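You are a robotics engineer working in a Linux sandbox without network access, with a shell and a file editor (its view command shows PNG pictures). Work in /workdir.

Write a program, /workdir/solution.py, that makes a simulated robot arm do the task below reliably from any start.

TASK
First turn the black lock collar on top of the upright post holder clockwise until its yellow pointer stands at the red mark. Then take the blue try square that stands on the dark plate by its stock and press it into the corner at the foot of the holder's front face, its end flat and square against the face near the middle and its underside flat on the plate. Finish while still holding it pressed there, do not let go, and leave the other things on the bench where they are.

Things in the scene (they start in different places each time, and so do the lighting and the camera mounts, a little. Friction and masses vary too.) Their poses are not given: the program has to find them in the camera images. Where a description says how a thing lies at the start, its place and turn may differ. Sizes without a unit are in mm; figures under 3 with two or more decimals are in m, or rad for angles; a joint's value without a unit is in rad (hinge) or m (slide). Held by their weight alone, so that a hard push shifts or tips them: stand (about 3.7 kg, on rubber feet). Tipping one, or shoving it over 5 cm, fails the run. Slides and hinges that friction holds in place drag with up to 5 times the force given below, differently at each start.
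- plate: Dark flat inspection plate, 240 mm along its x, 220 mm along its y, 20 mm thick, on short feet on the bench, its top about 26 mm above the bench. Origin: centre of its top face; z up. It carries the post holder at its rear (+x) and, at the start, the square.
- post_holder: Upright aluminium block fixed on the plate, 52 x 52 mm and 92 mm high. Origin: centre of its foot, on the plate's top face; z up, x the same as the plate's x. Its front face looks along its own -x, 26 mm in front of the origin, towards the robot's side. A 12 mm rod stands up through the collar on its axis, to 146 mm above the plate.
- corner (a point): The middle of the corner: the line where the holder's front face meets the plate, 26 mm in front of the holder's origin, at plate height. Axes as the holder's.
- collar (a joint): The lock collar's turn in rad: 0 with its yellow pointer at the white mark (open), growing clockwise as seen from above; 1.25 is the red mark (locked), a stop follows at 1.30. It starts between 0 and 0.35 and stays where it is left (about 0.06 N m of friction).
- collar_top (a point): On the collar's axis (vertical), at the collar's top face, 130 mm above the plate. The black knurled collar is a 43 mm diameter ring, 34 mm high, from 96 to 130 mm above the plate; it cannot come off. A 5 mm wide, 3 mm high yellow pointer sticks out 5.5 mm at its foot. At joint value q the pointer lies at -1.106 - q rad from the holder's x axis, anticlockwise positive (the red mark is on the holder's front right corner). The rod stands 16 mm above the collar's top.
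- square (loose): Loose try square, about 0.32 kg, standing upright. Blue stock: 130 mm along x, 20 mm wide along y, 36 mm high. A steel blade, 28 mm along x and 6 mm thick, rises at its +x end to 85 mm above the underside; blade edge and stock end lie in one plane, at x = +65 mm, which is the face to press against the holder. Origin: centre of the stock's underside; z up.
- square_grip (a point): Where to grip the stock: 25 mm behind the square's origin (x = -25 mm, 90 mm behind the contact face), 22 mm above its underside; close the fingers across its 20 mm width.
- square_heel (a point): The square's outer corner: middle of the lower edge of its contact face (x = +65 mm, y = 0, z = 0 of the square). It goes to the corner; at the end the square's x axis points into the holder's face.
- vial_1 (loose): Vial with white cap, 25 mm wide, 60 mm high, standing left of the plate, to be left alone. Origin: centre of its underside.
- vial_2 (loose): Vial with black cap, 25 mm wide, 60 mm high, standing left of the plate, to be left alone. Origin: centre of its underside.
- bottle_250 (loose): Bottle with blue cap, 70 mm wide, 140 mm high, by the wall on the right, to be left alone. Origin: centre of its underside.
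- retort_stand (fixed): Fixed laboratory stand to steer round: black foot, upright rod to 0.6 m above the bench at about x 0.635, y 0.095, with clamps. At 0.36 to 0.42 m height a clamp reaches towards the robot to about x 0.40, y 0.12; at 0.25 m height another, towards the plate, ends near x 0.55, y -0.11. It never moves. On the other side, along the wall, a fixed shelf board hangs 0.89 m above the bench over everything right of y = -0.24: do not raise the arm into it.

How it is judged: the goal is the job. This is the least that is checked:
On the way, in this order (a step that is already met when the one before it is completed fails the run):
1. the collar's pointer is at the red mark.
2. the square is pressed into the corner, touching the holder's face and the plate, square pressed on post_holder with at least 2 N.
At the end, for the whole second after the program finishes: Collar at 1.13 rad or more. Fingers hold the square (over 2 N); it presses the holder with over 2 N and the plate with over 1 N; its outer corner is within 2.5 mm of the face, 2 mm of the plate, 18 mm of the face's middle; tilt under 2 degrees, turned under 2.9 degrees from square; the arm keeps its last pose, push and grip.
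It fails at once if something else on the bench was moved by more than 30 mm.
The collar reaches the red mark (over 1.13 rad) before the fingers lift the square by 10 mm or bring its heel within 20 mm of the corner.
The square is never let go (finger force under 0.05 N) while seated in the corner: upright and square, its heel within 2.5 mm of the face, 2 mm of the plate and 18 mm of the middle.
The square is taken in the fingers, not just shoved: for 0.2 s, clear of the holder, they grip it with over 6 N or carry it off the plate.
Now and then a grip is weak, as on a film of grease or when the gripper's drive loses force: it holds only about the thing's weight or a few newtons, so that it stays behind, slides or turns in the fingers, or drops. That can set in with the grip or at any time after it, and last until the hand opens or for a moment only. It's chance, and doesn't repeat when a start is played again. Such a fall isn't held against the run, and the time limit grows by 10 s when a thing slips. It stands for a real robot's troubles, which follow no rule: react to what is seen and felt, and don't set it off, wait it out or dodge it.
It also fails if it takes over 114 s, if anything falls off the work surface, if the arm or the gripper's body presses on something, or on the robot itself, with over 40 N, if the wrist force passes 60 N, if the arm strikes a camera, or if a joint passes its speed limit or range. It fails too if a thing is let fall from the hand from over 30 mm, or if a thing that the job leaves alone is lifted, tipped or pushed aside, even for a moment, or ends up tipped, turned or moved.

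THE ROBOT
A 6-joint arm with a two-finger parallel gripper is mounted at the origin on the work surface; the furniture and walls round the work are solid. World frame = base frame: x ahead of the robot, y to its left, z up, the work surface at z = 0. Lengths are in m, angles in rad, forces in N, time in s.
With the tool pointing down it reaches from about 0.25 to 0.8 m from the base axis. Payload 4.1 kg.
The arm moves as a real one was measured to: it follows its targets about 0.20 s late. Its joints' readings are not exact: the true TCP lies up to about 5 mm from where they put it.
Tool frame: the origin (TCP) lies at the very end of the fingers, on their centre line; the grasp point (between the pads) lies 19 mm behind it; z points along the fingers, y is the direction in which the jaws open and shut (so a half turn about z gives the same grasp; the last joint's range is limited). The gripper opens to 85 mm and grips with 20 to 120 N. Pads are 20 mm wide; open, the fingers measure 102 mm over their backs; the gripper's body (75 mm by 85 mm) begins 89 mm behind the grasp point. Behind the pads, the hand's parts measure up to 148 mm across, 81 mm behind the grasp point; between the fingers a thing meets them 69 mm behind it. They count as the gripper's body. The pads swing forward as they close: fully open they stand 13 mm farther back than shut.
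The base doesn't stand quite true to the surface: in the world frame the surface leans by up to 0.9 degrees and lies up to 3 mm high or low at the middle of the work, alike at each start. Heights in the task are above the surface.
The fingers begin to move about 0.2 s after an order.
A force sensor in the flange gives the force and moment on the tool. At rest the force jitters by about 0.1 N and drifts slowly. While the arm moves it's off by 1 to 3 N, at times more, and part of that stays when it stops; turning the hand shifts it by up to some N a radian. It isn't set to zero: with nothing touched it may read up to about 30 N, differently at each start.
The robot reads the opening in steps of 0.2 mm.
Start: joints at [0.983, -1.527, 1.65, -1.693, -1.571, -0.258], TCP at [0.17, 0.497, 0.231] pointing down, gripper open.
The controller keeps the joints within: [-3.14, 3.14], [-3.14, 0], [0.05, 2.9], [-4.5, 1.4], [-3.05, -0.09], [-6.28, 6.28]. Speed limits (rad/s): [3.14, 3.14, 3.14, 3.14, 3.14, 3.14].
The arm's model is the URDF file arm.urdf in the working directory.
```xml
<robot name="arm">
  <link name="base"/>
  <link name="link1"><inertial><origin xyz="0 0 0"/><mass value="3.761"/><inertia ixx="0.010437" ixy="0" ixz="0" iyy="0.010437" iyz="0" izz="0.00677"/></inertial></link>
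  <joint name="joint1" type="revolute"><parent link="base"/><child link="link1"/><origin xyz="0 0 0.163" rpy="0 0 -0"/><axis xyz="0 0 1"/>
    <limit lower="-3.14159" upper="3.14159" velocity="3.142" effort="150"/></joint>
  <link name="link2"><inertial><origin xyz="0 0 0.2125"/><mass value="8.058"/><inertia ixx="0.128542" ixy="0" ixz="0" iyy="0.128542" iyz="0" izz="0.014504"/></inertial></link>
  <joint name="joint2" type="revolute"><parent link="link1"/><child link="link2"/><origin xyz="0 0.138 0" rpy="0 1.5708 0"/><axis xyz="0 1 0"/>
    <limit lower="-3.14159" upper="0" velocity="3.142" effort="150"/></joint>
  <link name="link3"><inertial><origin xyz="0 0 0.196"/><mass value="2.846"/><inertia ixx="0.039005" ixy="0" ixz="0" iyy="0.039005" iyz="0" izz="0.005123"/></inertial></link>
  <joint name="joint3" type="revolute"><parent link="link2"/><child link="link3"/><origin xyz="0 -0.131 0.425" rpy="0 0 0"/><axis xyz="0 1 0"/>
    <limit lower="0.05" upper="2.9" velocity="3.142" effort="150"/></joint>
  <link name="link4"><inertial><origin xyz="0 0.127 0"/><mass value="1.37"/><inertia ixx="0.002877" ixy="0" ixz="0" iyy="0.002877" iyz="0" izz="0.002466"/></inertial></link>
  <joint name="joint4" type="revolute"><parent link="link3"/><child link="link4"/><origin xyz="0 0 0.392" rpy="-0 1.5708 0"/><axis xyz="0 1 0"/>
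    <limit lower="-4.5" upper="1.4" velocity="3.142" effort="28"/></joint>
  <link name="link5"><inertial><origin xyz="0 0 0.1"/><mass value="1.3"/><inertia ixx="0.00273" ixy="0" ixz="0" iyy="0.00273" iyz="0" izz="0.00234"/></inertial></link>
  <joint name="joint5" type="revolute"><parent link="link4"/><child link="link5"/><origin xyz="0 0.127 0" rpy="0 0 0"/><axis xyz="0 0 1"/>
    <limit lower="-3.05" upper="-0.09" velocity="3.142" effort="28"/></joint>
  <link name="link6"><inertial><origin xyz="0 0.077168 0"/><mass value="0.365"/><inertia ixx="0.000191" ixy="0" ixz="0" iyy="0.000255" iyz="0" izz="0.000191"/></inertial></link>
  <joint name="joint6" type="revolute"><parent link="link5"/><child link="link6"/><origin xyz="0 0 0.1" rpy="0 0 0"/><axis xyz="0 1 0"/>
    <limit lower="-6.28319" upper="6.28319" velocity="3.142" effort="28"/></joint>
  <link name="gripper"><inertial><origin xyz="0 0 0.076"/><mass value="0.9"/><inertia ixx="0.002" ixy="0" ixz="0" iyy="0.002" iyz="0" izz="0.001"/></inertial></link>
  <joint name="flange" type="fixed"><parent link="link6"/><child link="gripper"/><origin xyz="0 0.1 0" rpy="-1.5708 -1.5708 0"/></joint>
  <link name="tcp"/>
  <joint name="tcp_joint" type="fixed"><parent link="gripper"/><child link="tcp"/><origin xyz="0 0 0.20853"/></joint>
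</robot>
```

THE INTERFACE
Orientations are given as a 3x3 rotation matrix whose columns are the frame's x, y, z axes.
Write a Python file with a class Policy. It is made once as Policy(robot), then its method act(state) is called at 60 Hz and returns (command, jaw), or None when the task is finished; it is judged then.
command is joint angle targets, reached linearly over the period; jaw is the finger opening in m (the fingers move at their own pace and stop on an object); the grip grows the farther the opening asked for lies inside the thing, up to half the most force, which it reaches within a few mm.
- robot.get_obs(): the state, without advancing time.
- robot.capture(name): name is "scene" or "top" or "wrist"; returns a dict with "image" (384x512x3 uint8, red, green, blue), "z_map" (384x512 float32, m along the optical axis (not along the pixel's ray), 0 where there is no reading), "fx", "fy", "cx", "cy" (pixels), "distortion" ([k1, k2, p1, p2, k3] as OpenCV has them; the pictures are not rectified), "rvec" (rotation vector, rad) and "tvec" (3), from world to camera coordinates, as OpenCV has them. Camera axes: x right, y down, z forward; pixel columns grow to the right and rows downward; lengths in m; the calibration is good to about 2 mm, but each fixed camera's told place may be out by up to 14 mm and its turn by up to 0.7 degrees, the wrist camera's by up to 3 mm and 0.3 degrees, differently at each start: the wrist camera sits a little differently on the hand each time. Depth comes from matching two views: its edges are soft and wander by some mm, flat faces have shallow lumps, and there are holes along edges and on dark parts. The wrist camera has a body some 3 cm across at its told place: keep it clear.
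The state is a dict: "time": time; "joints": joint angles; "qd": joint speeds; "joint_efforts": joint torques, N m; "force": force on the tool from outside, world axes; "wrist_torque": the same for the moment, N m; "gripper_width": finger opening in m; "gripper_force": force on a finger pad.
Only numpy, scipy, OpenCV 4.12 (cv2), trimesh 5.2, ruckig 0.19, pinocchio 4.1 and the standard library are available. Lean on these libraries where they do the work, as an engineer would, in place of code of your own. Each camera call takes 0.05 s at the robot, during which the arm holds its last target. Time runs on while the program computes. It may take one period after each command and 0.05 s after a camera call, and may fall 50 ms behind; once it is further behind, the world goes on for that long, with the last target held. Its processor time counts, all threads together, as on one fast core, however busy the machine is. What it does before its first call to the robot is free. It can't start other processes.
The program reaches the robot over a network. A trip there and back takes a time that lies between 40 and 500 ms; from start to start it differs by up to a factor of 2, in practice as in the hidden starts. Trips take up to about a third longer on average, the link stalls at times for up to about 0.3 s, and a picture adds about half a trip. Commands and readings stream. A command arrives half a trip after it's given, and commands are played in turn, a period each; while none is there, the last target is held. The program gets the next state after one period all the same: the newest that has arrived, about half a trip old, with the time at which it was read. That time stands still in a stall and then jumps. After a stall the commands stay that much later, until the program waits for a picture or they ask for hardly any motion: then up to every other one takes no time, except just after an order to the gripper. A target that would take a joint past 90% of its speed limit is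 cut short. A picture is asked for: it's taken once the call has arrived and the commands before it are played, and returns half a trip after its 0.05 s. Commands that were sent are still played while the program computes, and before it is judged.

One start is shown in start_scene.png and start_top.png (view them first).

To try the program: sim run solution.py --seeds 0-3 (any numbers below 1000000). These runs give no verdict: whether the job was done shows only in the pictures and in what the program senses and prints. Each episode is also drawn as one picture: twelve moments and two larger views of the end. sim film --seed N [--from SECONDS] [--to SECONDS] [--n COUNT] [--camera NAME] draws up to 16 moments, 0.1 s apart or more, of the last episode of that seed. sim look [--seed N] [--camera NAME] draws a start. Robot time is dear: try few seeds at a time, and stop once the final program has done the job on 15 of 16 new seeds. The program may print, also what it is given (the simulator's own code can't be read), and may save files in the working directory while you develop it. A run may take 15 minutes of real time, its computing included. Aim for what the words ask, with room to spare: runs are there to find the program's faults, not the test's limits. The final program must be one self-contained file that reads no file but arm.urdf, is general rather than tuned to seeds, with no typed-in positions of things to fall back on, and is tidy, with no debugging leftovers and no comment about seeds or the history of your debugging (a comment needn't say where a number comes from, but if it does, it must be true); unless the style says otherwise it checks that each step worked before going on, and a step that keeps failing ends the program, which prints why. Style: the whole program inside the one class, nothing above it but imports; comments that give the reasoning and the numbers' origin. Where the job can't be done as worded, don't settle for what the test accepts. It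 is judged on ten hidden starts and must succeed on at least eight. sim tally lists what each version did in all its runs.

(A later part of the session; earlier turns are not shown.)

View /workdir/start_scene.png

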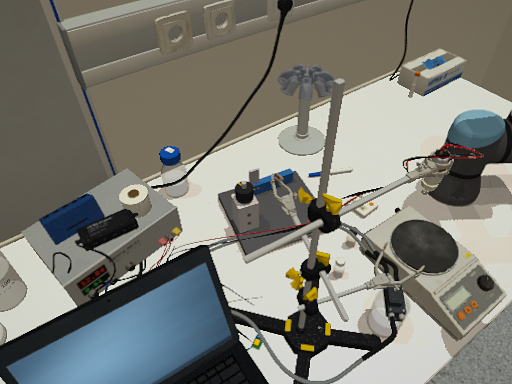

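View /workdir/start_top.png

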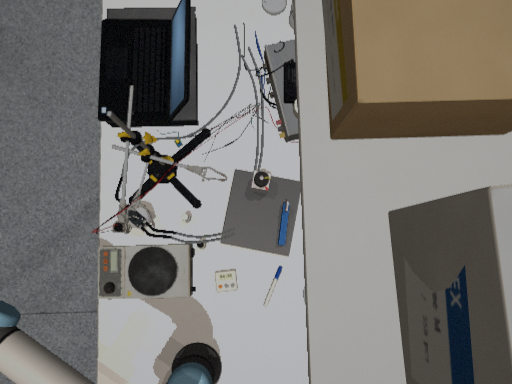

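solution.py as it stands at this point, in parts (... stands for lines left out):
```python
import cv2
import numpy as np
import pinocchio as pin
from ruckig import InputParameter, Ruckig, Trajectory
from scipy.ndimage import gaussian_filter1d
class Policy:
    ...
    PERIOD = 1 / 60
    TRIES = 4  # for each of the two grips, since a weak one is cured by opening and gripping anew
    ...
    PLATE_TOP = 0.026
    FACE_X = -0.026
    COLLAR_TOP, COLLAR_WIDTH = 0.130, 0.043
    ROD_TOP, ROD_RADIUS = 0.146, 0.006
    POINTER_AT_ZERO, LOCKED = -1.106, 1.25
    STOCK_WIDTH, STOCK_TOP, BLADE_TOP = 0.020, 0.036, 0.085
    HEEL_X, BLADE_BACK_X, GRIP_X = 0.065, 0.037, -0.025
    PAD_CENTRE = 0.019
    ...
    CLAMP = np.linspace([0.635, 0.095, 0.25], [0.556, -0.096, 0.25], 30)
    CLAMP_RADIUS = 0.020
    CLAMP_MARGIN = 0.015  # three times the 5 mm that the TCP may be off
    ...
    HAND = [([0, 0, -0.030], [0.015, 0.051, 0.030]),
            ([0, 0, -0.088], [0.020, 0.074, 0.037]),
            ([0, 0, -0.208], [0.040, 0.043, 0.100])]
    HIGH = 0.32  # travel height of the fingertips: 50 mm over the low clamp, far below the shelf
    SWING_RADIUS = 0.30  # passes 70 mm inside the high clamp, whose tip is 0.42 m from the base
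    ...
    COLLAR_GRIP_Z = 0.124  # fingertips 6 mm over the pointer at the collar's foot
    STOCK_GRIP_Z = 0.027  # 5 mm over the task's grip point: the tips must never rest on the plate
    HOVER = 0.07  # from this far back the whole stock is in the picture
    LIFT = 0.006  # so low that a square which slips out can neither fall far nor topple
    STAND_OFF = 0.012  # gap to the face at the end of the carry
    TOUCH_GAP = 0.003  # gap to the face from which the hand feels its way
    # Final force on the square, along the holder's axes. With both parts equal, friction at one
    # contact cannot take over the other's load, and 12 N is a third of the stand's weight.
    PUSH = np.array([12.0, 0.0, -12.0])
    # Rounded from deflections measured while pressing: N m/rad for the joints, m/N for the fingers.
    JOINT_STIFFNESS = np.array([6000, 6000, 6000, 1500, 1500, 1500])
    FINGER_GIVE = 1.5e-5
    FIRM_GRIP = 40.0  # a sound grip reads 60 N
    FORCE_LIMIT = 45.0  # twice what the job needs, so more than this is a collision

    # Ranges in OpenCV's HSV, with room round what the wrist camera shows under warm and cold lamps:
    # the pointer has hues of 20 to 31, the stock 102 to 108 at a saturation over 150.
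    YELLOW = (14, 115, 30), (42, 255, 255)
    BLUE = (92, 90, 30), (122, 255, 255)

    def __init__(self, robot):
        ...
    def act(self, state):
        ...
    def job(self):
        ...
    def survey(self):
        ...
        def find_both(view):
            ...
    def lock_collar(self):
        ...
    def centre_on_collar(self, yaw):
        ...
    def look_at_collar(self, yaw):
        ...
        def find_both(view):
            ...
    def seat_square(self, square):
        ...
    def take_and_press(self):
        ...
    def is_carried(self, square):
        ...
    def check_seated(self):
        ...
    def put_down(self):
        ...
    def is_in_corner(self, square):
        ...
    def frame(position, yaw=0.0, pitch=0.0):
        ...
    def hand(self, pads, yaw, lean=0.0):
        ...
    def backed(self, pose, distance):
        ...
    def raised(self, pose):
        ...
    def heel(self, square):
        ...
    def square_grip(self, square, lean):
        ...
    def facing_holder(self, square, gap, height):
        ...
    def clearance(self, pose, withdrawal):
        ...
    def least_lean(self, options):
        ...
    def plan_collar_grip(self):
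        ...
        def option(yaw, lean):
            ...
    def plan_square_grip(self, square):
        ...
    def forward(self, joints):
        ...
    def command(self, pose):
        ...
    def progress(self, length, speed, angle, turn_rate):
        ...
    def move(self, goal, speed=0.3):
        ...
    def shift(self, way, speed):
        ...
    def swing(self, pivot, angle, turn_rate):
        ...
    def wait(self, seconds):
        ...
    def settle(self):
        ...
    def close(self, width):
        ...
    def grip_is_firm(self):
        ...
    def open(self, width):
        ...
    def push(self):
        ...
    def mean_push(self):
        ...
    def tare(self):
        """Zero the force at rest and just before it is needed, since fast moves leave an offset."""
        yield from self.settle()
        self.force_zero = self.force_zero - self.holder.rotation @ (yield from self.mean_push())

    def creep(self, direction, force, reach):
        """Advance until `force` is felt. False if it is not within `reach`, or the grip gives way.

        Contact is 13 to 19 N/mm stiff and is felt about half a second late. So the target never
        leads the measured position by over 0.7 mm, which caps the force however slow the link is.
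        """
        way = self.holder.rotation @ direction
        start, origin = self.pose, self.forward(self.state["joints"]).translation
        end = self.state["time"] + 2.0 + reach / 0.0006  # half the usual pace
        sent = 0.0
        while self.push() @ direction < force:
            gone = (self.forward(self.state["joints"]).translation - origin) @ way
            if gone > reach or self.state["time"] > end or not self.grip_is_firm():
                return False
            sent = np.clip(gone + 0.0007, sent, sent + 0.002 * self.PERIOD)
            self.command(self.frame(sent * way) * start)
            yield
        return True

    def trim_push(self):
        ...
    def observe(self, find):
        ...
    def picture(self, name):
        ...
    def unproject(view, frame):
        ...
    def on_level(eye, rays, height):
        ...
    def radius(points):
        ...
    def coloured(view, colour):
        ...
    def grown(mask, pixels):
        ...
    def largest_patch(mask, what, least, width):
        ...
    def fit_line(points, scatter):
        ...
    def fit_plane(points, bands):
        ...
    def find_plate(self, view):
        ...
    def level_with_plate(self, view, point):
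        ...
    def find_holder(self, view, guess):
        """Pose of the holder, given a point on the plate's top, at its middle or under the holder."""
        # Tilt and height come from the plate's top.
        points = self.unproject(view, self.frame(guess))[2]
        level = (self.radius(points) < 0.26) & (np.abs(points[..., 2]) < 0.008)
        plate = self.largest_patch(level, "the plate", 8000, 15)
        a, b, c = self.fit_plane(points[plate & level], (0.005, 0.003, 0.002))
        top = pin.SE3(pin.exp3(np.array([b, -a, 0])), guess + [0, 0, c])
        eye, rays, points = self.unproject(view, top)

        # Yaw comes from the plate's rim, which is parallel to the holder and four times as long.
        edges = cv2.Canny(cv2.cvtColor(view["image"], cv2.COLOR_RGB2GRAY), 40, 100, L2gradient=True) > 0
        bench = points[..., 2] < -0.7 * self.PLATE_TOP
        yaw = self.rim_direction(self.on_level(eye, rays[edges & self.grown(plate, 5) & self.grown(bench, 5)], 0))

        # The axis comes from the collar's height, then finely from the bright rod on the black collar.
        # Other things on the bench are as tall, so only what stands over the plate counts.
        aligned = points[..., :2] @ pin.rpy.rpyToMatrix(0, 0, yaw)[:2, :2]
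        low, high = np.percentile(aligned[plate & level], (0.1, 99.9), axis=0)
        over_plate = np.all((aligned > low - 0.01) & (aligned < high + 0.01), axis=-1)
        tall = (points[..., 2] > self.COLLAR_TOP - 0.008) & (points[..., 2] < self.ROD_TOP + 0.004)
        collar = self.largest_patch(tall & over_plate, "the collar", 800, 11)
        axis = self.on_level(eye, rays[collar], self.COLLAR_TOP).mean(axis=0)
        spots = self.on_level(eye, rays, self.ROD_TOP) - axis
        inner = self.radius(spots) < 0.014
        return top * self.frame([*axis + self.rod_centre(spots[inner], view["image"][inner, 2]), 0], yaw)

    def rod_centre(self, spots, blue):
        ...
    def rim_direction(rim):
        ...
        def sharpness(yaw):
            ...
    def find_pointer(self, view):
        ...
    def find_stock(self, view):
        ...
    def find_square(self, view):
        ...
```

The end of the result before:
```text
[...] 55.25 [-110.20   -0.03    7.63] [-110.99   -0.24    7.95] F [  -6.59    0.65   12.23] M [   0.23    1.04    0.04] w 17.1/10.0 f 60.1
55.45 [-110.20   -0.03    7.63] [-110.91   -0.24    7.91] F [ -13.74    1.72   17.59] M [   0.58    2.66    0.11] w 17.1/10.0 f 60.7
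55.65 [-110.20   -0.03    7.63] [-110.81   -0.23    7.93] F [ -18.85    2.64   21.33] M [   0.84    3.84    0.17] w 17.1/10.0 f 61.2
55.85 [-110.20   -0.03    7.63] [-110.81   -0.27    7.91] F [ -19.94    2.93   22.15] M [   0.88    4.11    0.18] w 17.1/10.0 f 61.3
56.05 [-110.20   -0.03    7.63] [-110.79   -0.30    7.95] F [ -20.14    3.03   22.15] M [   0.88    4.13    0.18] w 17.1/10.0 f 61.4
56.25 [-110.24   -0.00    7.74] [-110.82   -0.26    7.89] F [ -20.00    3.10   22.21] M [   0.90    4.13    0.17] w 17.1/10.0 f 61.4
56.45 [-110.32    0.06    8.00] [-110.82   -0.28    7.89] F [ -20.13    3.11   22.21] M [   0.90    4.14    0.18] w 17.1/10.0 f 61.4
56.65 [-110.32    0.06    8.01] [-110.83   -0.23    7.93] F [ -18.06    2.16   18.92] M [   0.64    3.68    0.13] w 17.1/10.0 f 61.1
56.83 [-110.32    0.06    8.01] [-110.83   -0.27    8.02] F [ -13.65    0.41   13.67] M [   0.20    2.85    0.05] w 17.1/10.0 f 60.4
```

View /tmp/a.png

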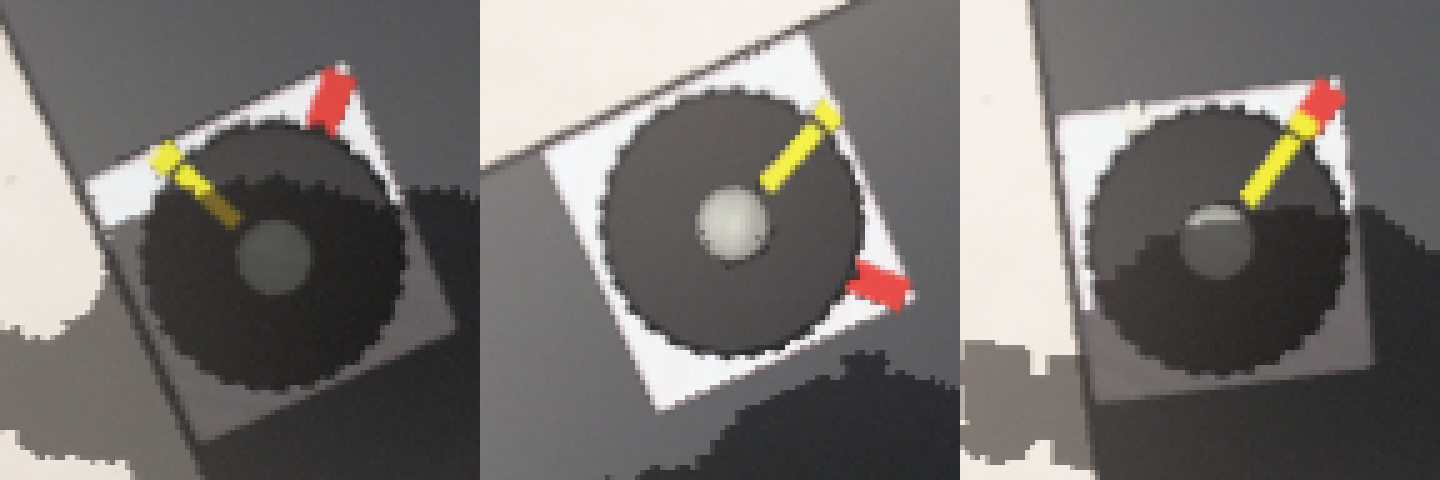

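```bash
cd /workdir && python - <<'E'
s=open('solution.py').read()
def rep(a,b):
    global s
    assert s.count(a)==1,a
    s=s.replace(a,b)
rep("# twice what the job needs, so more than this is a collision","# touching the corner peaks at about 30 N, so more than this is a collision")
rep("Contact is 13 to 19 N/mm stiff","Contact is 13 to 25 N/mm stiff")
rep('''"""Pose of the holder, given a point on the plate's top, at its middle or under the holder."""''','''"""Pose of the holder, given any point on the plate's top."""''')
open('solution.py','w').write(s)
E
awk 'length>110' solution.py; sed -n 1,245p solution.py; sim run solution.py --seeds 300-303
```

```text
        print(f"The square is seated: heel {np.round(1000 * heel, 1)} mm from the corner, tilt {pitch:.1f} and "
            joints += np.linalg.solve(pin.computeFrameJacobian(self.model, self.data, joints, self.tcp), error)
            mask = cv2.morphologyEx(mask, operation, cv2.getStructuringElement(cv2.MORPH_ELLIPSE, (size, size)))
        run, rise, x, y = cv2.fitLine(np.float32(points), cv2.DIST_HUBER, scatter, 1e-5, 1e-4).ravel().tolist()
        yaw = self.rim_direction(self.on_level(eye, rays[edges & self.grown(plate, 5) & self.grown(bench, 5)], 0))
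        seen = self.coloured(view, self.BLUE) & around & (np.abs(points[..., 2] - self.STOCK_TOP - 0.007) < 0.017)
import cv2
import numpy as np
import pinocchio as pin
from ruckig import InputParameter, Ruckig, Trajectory
from scipy.ndimage import gaussian_filter1d


class Policy:
    """Lock the holder's collar, then press the try square into the corner and hold it there.

    The top camera only tells where to point the wrist camera. That one measures everything else,
    because it shares the joints' errors with the fingers. The last millimetres are found by touch.

    The job is a generator that yields once per control period. A step that cannot be completed
    raises RuntimeError, which ends the program with the arm holding still. Units are m, rad, N
    and s. Poses of the square are in the holder's frame, poses of the hand in the world's.
    """

    PERIOD = 1 / 60
    TRIES = 4  # for each of the two grips, since a weak one is cured by opening and gripping anew

    # Sizes from the task description.
    PLATE_TOP = 0.026
    FACE_X = -0.026
    COLLAR_TOP, COLLAR_WIDTH = 0.130, 0.043
    ROD_TOP, ROD_RADIUS = 0.146, 0.006
    POINTER_AT_ZERO, LOCKED = -1.106, 1.25
    STOCK_WIDTH, STOCK_TOP, BLADE_TOP = 0.020, 0.036, 0.085
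    HEEL_X, BLADE_BACK_X, GRIP_X = 0.065, 0.037, -0.025
    PAD_CENTRE = 0.019

    # The stand's low clamp, the one obstacle that comes close to the work, as a row of balls from
    # the rod to the tip that the task gives. Its jaws are 37 mm wide in the wrist camera's depth
    # map. The row ends 15 mm early, so that the last ball reaches just past the tip.
    CLAMP = np.linspace([0.635, 0.095, 0.25], [0.556, -0.096, 0.25], 30)
    CLAMP_RADIUS = 0.020
    CLAMP_MARGIN = 0.015  # three times the 5 mm that the TCP may be off
    # Boxes (centre, half size) round the fingers, their linkage, and the body with the wrist.
    HAND = [([0, 0, -0.030], [0.015, 0.051, 0.030]),
            ([0, 0, -0.088], [0.020, 0.074, 0.037]),
            ([0, 0, -0.208], [0.040, 0.043, 0.100])]
    HIGH = 0.32  # travel height of the fingertips: 50 mm over the low clamp, far below the shelf
    SWING_RADIUS = 0.30  # passes 70 mm inside the high clamp, whose tip is 0.42 m from the base

    # Heights of the pads' centre over the plate, allowing for the camera's 3 mm error.
    COLLAR_GRIP_Z = 0.124  # fingertips 6 mm over the pointer at the collar's foot
    STOCK_GRIP_Z = 0.027  # 5 mm over the task's grip point: the tips must never rest on the plate
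    HOVER = 0.07  # from this far back the whole stock is in the picture
    LIFT = 0.006  # so low that a square which slips out can neither fall far nor topple
    STAND_OFF = 0.012  # gap to the face at the end of the carry
    TOUCH_GAP = 0.003  # gap to the face from which the hand feels its way

    # Final force on the square, along the holder's axes. With both parts equal, friction at one
    # contact cannot take over the other's load, and 12 N is a third of the stand's weight.
    PUSH = np.array([12.0, 0.0, -12.0])
    # Rounded from deflections measured while pressing: N m/rad for the joints, m/N for the fingers.
    JOINT_STIFFNESS = np.array([6000, 6000, 6000, 1500, 1500, 1500])
    FINGER_GIVE = 1.5e-5
    FIRM_GRIP = 40.0  # a sound grip reads 60 N
    FORCE_LIMIT = 45.0  # touching the corner peaks at about 30 N, so more than this is a collision

    # Ranges in OpenCV's HSV, with room round what the wrist camera shows under warm and cold lamps:
    # the pointer has hues of 20 to 31, the stock 102 to 108 at a saturation over 150.
    YELLOW = (14, 115, 30), (42, 255, 255)
    BLUE = (92, 90, 30), (122, 255, 255)

    def __init__(self, robot):
        self.robot = robot
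        self.model = pin.buildModelFromUrdf("arm.urdf")
        self.data = self.model.createData()
        self.tcp = self.model.getFrameId("tcp")
        self.state = robot.get_obs()
        self.force_zero = np.array(self.state["force"])
        self.joints = np.array(self.state["joints"])  # joints, pose and jaw are the last command
        self.pose = self.forward(self.joints)
        self.jaw = 0.085
        self.holder = None
        self.camera_place = None  # of the wrist camera, in the tool frame
        self.camera_shift = np.zeros(3)  # correction to that place
        self.pixel_rays = {}
        self.steps = self.job()

    def act(self, state):
        self.state = state
        try:
            if np.linalg.norm(state["force"] - self.force_zero) > self.FORCE_LIMIT:
                raise RuntimeError("the hand has run into something")
            next(self.steps)
        except StopIteration:
            return None
        except RuntimeError as reason:
            print(f"Stopped: {reason}.")
            return None
        return self.joints, self.jaw

    # ---------------------------------------------------------------------------------- the job

    def job(self):
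        square = yield from self.survey()
        yield from self.lock_collar()
        yield from self.seat_square(square)

    def survey(self):
        """Go round the retort stand to above the plate; find the holder and, roughly, the square."""
        plate = self.find_plate(self.picture("top"))
        start = np.arctan2(self.pose.translation[1], self.pose.translation[0])
        down = self.hand([0, 0, 0], 0).rotation
        tucked = pin.SE3(down, np.array([self.SWING_RADIUS, 0, self.HIGH]))
        yield from self.move(self.frame([0, 0, 0], start) * tucked)
        yield from self.swing(pin.SE3.Identity(), np.arctan2(plate[1], plate[0]) - start, 1.0)
        # The camera looks back towards the fingers, so going 20 mm farther keeps the collar in view.
        yield from self.move(pin.SE3(down, np.array([plate[0] + 0.02, plate[1], self.HIGH])))

        def find_both(view):
            self.holder = self.find_holder(view, self.level_with_plate(view, plate))
            return self.find_stock(view)[0]
        return (yield from self.observe(find_both))

    def lock_collar(self):
        yaw, lean = self.plan_collar_grip()
        angle = yield from self.centre_on_collar(yaw)
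        opening = self.COLLAR_WIDTH + 0.020
        for _ in range(self.TRIES):
            turn = self.LOCKED - angle
            grip = self.holder * self.hand([0, 0, self.COLLAR_GRIP_Z], yaw + turn / 2, lean)
            self.jaw = opening
            yield from self.move(self.raised(grip))
            yield from self.move(self.backed(grip, 0.05))
            yield from self.move(grip, 0.06)
            if (yield from self.close(self.COLLAR_WIDTH)):
                yield from self.swing(self.holder, -turn, 0.5)
                yield from self.settle()
            yield from self.open(opening)
            yield from self.move(self.raised(self.pose))
            angle = yield from self.look_at_collar(yaw - 0.5)
            if angle > self.LOCKED - 0.06:  # the pointer then still covers the mark's middle
                print(f"The collar is locked at {angle:.2f} rad.")
                return
            print(f"The collar has only reached {angle:.2f} rad.")
        raise RuntimeError("the collar does not turn to the red mark")

    def centre_on_collar(self, yaw):
        """Find the collar's axis free of the camera's mounting error; return the collar's angle.

        That error turns with the hand and the collar does not, so two looks a quarter turn apart
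        tell them apart. Left in, its 3 mm would make the stiff arm shove the stand in the turn.
        """
        for _ in range(2):
            first_angle = yield from self.look_at_collar(yaw - np.pi / 4)
            first_axis, first_hand = self.holder.translation.copy(), self.pose.rotation.copy()
            second_angle = yield from self.look_at_collar(yaw + np.pi / 4)
            shift = np.linalg.solve((self.pose.rotation - first_hand)[:2, :2],
                                    (first_axis - self.holder.translation)[:2])
            # The mount's 3 mm and 0.3 degrees explain up to about 5 mm.
            if np.linalg.norm(shift) < 0.008 and abs(first_angle - second_angle) < 0.08:
                self.camera_shift[:2] = shift
                self.holder.translation += self.pose.rotation @ self.camera_shift
                return (first_angle + second_angle) / 2
        raise RuntimeError("the looks at the collar keep disagreeing")

    def look_at_collar(self, yaw):
        """Measure holder and pointer from straight above, where heights cause no parallax."""
        pose = self.holder * self.hand([0, 0, self.HIGH - self.PLATE_TOP + self.PAD_CENTRE], yaw)
        yield from self.move(pose * self.frame([*-self.camera_place[:2], 0]))

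        def find_both(view):
            self.holder = self.find_holder(view, self.holder.translation)
            return self.find_pointer(view)
        return (yield from self.observe(find_both))

    def seat_square(self, square):
        lean = self.plan_square_grip(square)
        hover = self.backed(self.square_grip(square, lean), self.HOVER)
        self.jaw = opening = self.STOCK_WIDTH + 0.030
        yield from self.move(self.raised(hover))
        for _ in range(self.TRIES):
            yield from self.move(hover)
            square = yield from self.observe(self.find_square)
            yield from self.move(self.square_grip(square, lean), 0.08)
            trouble = yield from self.take_and_press()
            if not trouble:
                return
            print(f"Putting the square down again: {trouble}.")
            yield from self.put_down()
            yield from self.open(opening)
            hover = self.backed(self.pose, self.HOVER)
        raise RuntimeError("the square cannot be seated")

    def take_and_press(self):
        """Grip, carry and press the square. Returns what went wrong, or None once it is seated."""
        if not (yield from self.close(self.STOCK_WIDTH)):
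            return "the grip is weak"
        yield from self.shift([0, 0, self.LIFT], 0.03)
        square = yield from self.observe(self.find_square)
        if not self.is_carried(square):
            return "it slipped when lifted"

        # A heel that starts level with the holder is drawn back first, to miss the holder's side.
        goal = self.facing_holder(square, self.STAND_OFF, self.LIFT)
        ahead = self.heel(square)[0] + self.STAND_OFF
        if ahead > 0.002:
            yield from self.shift([-ahead, 0, 0], 0.08)
        yield from self.move(goal, 0.08)
        square = yield from self.observe(self.find_square)
        if not self.is_carried(square):
            return "it slipped when carried"

        # Plate first, then face: sliding on the plate leaves no friction at the face to hold it up.
        # 5 N is more than the square's weight, and 7 N over twice its drag along the plate.
        height = square.translation[2]
        yield from self.move(self.facing_holder(square, self.TOUCH_GAP, height), 0.02)
        yield from self.tare()
        if not (yield from self.creep([0, 0, -1], 5.0, height + 0.0015)):
            return "it does not bear on the plate"
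        if not (yield from self.creep([1, 0, 0], 7.0, self.TOUCH_GAP + 0.004)):
            return "it does not bear on the holder"
        if not (yield from self.trim_push()):
            return "the push does not build up"
        return (yield from self.check_seated())

    def is_carried(self, square):
        """A slipping square sinks, or dips its nose, since the blade makes it front-heavy."""
        pitch = pin.rpy.matrixToRpy(square.rotation)[1]
        return self.grip_is_firm() and square.translation[2] > self.LIFT / 2 and abs(pitch) < np.radians(1.5)

    def check_seated(self):
        square = yield from self.observe(self.find_square)
        heel = self.heel(square)
        _, pitch, yaw = np.degrees(pin.rpy.matrixToRpy(square.rotation))
        pads = self.holder.actInv(self.backed(self.forward(self.state["joints"]), self.PAD_CENTRE))
        push = yield from self.mean_push()
        # The angles are held to about half the task's limits. Within those, a square that bears on
        # the face has its heel there too, so along x the camera only has to rule out a gross error.
        if np.any(np.abs(heel) > [0.004, 0.006, 0.0015]) or abs(pitch) > 1.0 or abs(yaw) > 1.5:
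            return "it sits askew"
        if pads.translation[2] < self.STOCK_GRIP_Z - 0.003:
            return "the fingers have slid down the stock"
        if not self.grip_is_firm() or min(push[0], -push[2]) < 7.0:
            return "the push has faded"
        print(f"The square is seated: heel {np.round(1000 * heel, 1)} mm from the corner, tilt {pitch:.1f} and "
              f"turn {yaw:.1f} degrees, {push[0]:.1f} N on the holder and {-push[2]:.1f} N on the plate.")
        return None

    def put_down(self):
        """Stand the square on the plate, out of the corner, where it must never be let go."""
seed 300: ran (54.48 s, 0.29 s of it while the program computed)
  peaks (forces smoothed over 0.04 s; joint_speed as a share of its limit): {'wrist_N': 22.63, 'joint_speed': 0.45}
  printed:
    The collar is locked at 1.24 rad.
    The square is seated: heel [-0.  -0.2  0.2] mm from the corner, tilt -0.1 and turn 0.1 degrees, 12.1 N on the holder and 13.1 N on the plate.
seed 301: ran (67.98 s, 0.38 s of it while the program computed)
  peaks (forces smoothed over 0.04 s; joint_speed as a share of its limit): {'wrist_N': 24.45, 'joint_speed': 0.45}
  printed:
    The collar is locked at 1.25 rad.
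    Putting the square down again: it slipped when carried.
    The square is seated: heel [ 0.1 -0.5  0.3] mm from the corner, tilt -0.2 and turn -0.0 degrees, 12.0 N on the holder and 13.1 N on the plate.
seed 302: ran (51.99 s, 0.4 s of it while the program computed)
  peaks (forces smoothed over 0.04 s; joint_speed as a share of its limit): {'wrist_N': 18.37, 'joint_speed': 0.46}
  printed:
    The collar is locked at 1.26 rad.
    The square is seated: heel [ 0.1 -0.2  0.3] mm from the corner, tilt -0.2 and turn 0.0 degrees, 11.9 N on the holder and 12.8 N on the plate.
seed 303: ran (54.35 s, 0.38 s of it while the program computed)
  peaks (forces smoothed over 0.04 s; joint_speed as a share of its limit): {'wrist_N': 19.81, 'joint_speed': 0.45}
  printed:
    The collar is locked at 1.24 rad.
    The square is seated: heel [-0.6 -0.2  0.2] mm from the corner, tilt -0.2 and turn 0.0 degrees, 12.0 N on the holder and 12.8 N on the plate.
seed 300 drawn, picture: /workdir/pics/film_24_300.png
seed 301 drawn, picture: /workdir/pics/film_24_301.png
seed 302 drawn, picture: /workdir/pics/film_24_302.png
seed 303 drawn, picture: /workdir/pics/film_24_303.png
4 run
```

```bash
cd /workdir && sim run solution.py --seeds 304-309 | grep -v drawn
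```

```text
seed 304: ran (52.33 s, 0.43 s of it while the program computed)
  peaks (forces smoothed over 0.04 s; joint_speed as a share of its limit): {'wrist_N': 20.5, 'joint_speed': 0.46}
  printed:
    The collar is locked at 1.26 rad.
    The square is seated: heel [ 0.5 -0.4  0.1] mm from the corner, tilt -0.1 and turn 0.0 degrees, 11.6 N on the holder and 12.9 N on the plate.
seed 305: ran (59.36 s, 0.3 s of it while the program computed)
  peaks (forces smoothed over 0.04 s; joint_speed as a share of its limit): {'wrist_N': 16.61, 'joint_speed': 0.45}
  printed:
    The collar is locked at 1.25 rad.
    The square is seated: heel [ 0.7 -0.3  0.2] mm from the corner, tilt -0.1 and turn 0.0 degrees, 11.8 N on the holder and 12.6 N on the plate.
seed 306: ran (68.9 s, 0.39 s of it while the program computed)
  peaks (forces smoothed over 0.04 s; joint_speed as a share of its limit): {'wrist_N': 17.38, 'joint_speed': 0.45}
  printed:
    The collar is locked at 1.25 rad.
    Putting the square down again: it slipped when carried.
    The square is seated: heel [-0.1 -0.4  0.1] mm from the corner, tilt -0.1 and turn -0.0 degrees, 11.8 N on the holder and 12.6 N on the plate.
seed 307: ran (55.8 s, 0.41 s of it while the program computed)
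  peaks (forces smoothed over 0.04 s; joint_speed as a share of its limit): {'wrist_N': 18.19, 'joint_speed': 0.45}
  printed:
    The collar is locked at 1.26 rad.
    The square is seated: heel [-0.3 -0.4  0.4] mm from the corner, tilt -0.2 and turn -0.0 degrees, 11.7 N on the holder and 12.7 N on the plate.
seed 308: ran (54.51 s, 0.23 s of it while the program computed)
  peaks (forces smoothed over 0.04 s; joint_speed as a share of its limit): {'wrist_N': 18.44, 'joint_speed': 0.45}
  printed:
    The collar is locked at 1.25 rad.
    The square is seated: heel [-0.4 -0.4  0.3] mm from the corner, tilt -0.1 and turn -0.0 degrees, 11.8 N on the holder and 12.8 N on the plate.
seed 309: ran (54.4 s, 0.31 s of it while the program computed)
  peaks (forces smoothed over 0.04 s; joint_speed as a share of its limit): {'wrist_N': 16.57, 'joint_speed': 0.46}
  printed:
    The collar is locked at 1.26 rad.
    The square is seated: heel [ 1.5 -0.3  0.1] mm from the corner, tilt -0.1 and turn 0.0 degrees, 11.6 N on the holder and 12.5 N on the plate.
6 run
```

```bash
cd /workdir && sim run solution.py --seeds 310-315 | grep -v drawn; sim tally; python - <<'E'
import cv2,glob,numpy as np
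ims=[]
for s in range(300,316):
    im=cv2.imread(glob.glob(f'/workdir/pics/film_*_{s}.png')[0])
    w=im[675:925,150:400];t=cv2.resize(im[825:1015,790:980],(250,250),interpolation=cv2.INTER_CUBIC)
    x=np.hstack([w,t]);cv2.putText(x,str(s),(3,240),0,0.7,(0,255,255),2);ims.append(x)
cv2.imwrite('/tmp/a.png',np.vstack([np.hstack(ims[i*4:i*4+4]) for i in range(4)]))
E
```

View /tmp/a.png

```text
seed 310: ran (17.29 s, 0.33 s of it while the program computed)
  peaks (forces smoothed over 0.04 s; joint_speed as a share of its limit): {'wrist_N': 2.1, 'joint_speed': 0.81}
  printed:
    Stopped: a pose is out of the arm's reach.
seed 311: ran (55.68 s, 0.54 s of it while the program computed)
  peaks (forces smoothed over 0.04 s; joint_speed as a share of its limit): {'wrist_N': 21.77, 'joint_speed': 0.47}
  printed:
    The collar is locked at 1.26 rad.
    The square is seated: heel [-0.8 -0.5  0.3] mm from the corner, tilt -0.2 and turn -0.0 degrees, 11.8 N on the holder and 12.8 N on the plate.
seed 312: ran (63.33 s, 0.48 s of it while the program computed)
  peaks (forces smoothed over 0.04 s; joint_speed as a share of its limit): {'wrist_N': 24.04, 'joint_speed': 0.46}
  printed:
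    The collar is locked at 1.24 rad.
    Putting the square down again: it slipped when carried.
    The square is seated: heel [-0.3 -0.3  0.1] mm from the corner, tilt -0.1 and turn -0.0 degrees, 12.1 N on the holder and 13.4 N on the plate.
seed 313: ran (58.37 s, 0.52 s of it while the program computed)
  peaks (forces smoothed over 0.04 s; joint_speed as a share of its limit): {'wrist_N': 23.37, 'joint_speed': 0.45}
  printed:
    The collar is locked at 1.25 rad.
    The square is seated: heel [ 0.3 -0.3  0.2] mm from the corner, tilt -0.1 and turn -0.0 degrees, 11.9 N on the holder and 13.2 N on the plate.
seed 314: ran (51.95 s, 0.62 s of it while the program computed)
  peaks (forces smoothed over 0.04 s; joint_speed as a share of its limit): {'wrist_N': 21.02, 'joint_speed': 0.48}
  printed:
    The collar is locked at 1.24 rad.
    The square is seated: heel [-0.2 -0.2  0. ] mm from the corner, tilt -0.1 and turn 0.1 degrees, 11.8 N on the holder and 12.9 N on the plate.
seed 315: ran (56.14 s, 0.39 s of it while the program computed)
  peaks (forces smoothed over 0.04 s; joint_speed as a share of its limit): {'wrist_N': 17.21, 'joint_speed': 0.44}
  printed:
    The collar is locked at 1.23 rad.
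    The square is seated: heel [ 0.2 -0.3  0.2] mm from the corner, tilt -0.1 and turn 0.1 degrees, 11.8 N on the holder and 12.5 N on the plate.
6 run
version 1, probe0.py: 1 runs, on seeds 1; peak wrist force 0 N, highest fall 0 mm, largest shift of a thing to be left alone 1 mm
version 2, dev/probe1.py: 1 runs, on seeds 1; peak wrist force 1 N, highest fall 0 mm, largest shift of a thing to be left alone 1 mm
version 3, dev/rec.py: 8 runs, on seeds 1,8,10,20,106,217,224,246; peak wrist force 27 N, highest fall 0 mm, largest shift of a thing to be left alone 1 mm
version 4, dev/inject.py: 2 runs, on seeds 9,14; peak wrist force 21 N, highest fall 1 mm, largest shift of a thing to be left alone 1 mm
version 5, solution.py: 8 runs, on seeds 100-107; peak wrist force 26 N, highest fall 0 mm, largest shift of a thing to be left alone 1 mm
version 6, solution.py as it stands: 16 runs, on seeds 300-315; peak wrist force 24 N, highest fall 1 mm, largest shift of a thing to be left alone 1 mm
```

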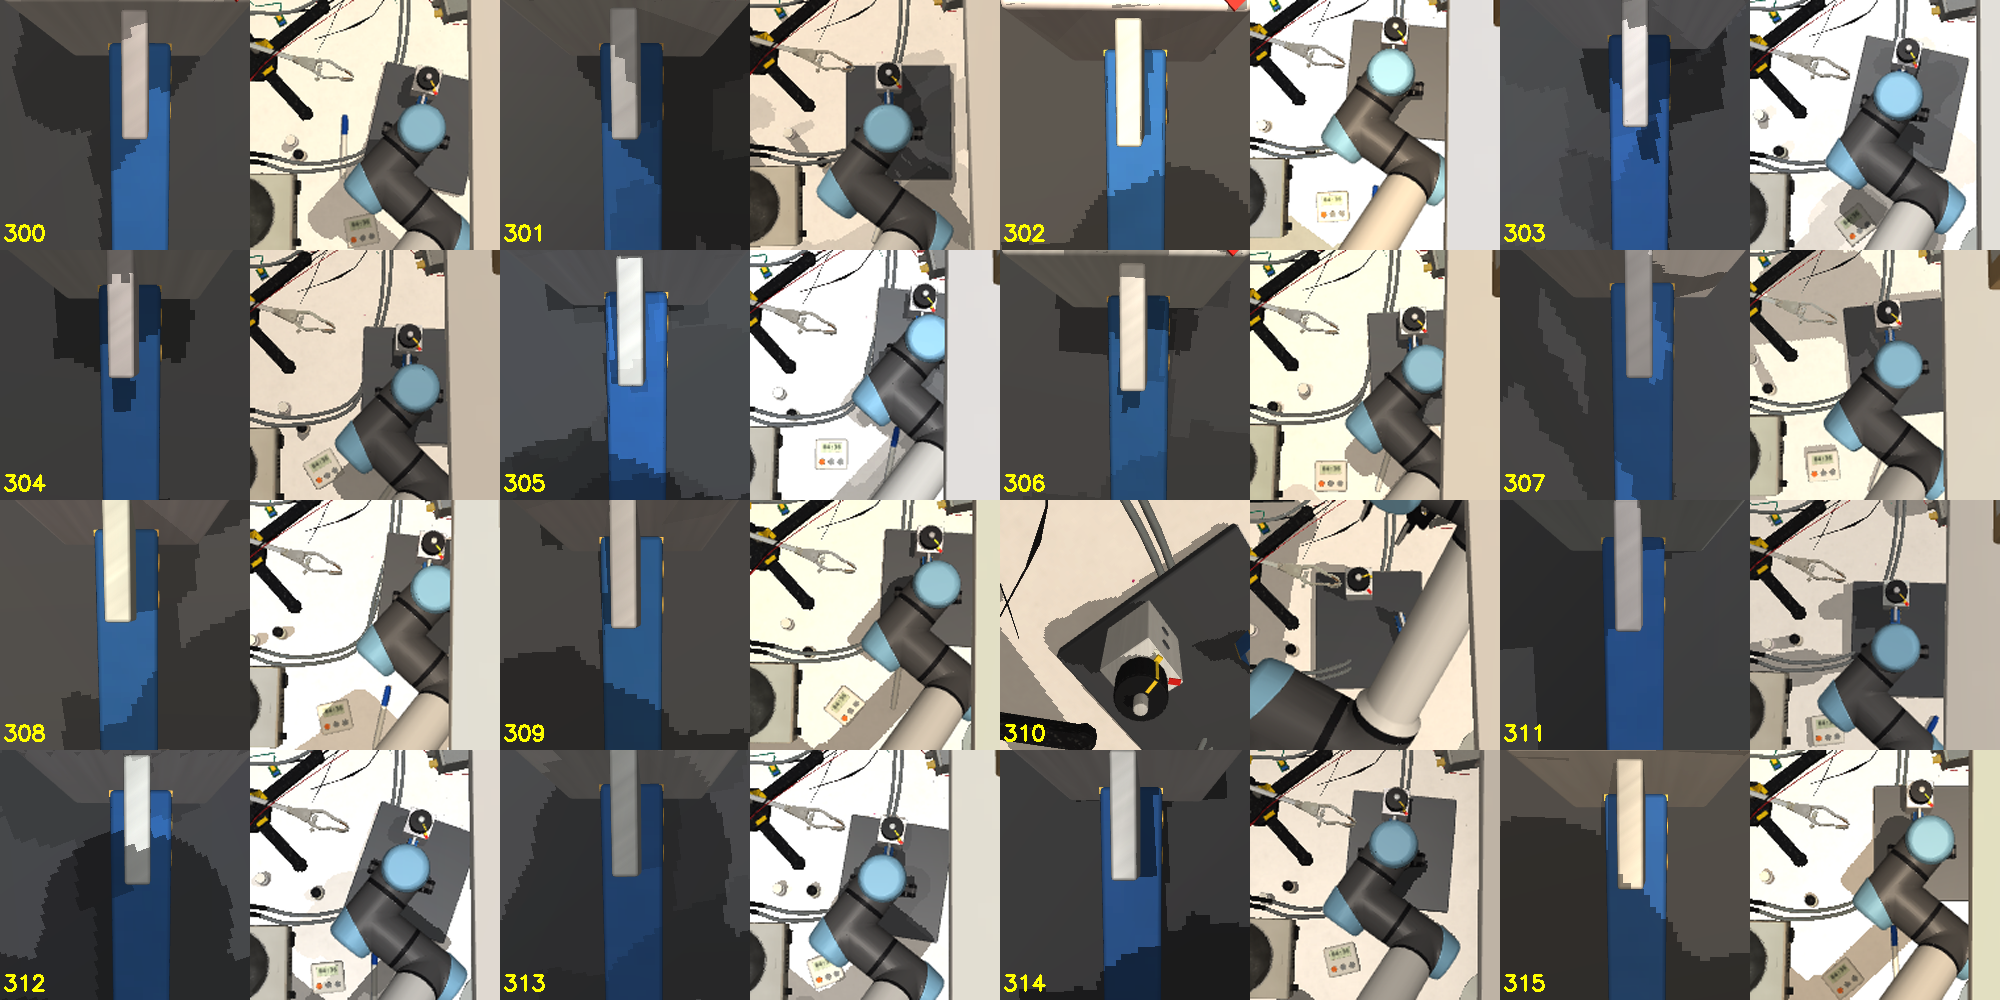

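```bash
cd /workdir && cat > /tmp/dry.py <<'E'
import sys,os;sys.path.insert(0,sys.argv[1]);os.chdir('/workdir')
import numpy as np,pinocchio as pin,collections
from solution import Policy
class R:
    def get_obs(s): return dict(force=np.zeros(3),joints=np.array([-0.6,-1.5,1.4,-1.47,-1.571,-0.6]),time=0)
rng=np.random.default_rng(0);res=collections.defaultdict(list);N=600
for n in range(N):
    p=Policy(R());p.camera_place=np.array([0.0643,0.0063,-0.1874])
    plate=p.frame([rng.uniform(0.46,0.54),rng.uniform(-0.32,-0.16),0.018],rng.uniform(-0.3,0.14));p.holder=plate*p.frame([0.092,0.02,0])
    try: yaw,lean=p.plan_collar_grip()
    except RuntimeError: res['noplan'].append(0);continue
    q=p.joints
    def ik(T):
        q=np.array([-0.6,-1.4,1.5,-1.67,-1.571,-0.6])
        for _ in range(100):
            e=pin.log6(p.forward(q).actInv(T)).vector
            if abs(e).max()<1e-7: return q[2]
            dq=np.linalg.solve(pin.computeFrameJacobian(p.model,p.data,q,p.tcp),e);q+=dq*min(1,0.2/abs(dq).max())
        return -1
    worst=min(ik(p.raised(p.holder*p.hand([0,0,p.COLLAR_GRIP_Z],yaw+s*0.55,lean))) for s in(1,-1))
    res[round(lean,1)].append(worst)
for k,v in sorted(res.items(),key=str): v=np.array(v);print(k,len(v)/N,'unreachable',(v<0.05).sum()/N,'min elbow',v.min().round(2))
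E
OMP_NUM_THREADS=1 python /tmp/dry.py /workdir
```

```text
0.0 0.8066666666666666 unreachable 0.0 min elbow 0.79
0.1 0.075 unreachable 0.0 min elbow 0.82
0.2 0.04833333333333333 unreachable 0.0 min elbow 0.62
0.3 0.043333333333333335 unreachable 0.006666666666666667 min elbow -1.0
0.4 0.018333333333333333 unreachable 0.011666666666666667 min elbow -1.0
0.5 0.008333333333333333 unreachable 0.008333333333333333 min elbow -1
```

```bash
cd /workdir && mv probe0.py probe0.pkl dev/ && rm -rf __pycache__ dev/__pycache__ && ls && grep -n -i -E "seed|debug|pickle|open\(['\"]" solution.py; sim tally solution.py | tail -1
```

```text
arm.urdf
dev
pics
solution.py
start_scene.png
start_top.png
version 6, solution.py as it stands: 16 runs, on seeds 300-315; peak wrist force 24 N, highest fall 1 mm, largest shift of a thing to be left alone 1 mm
```

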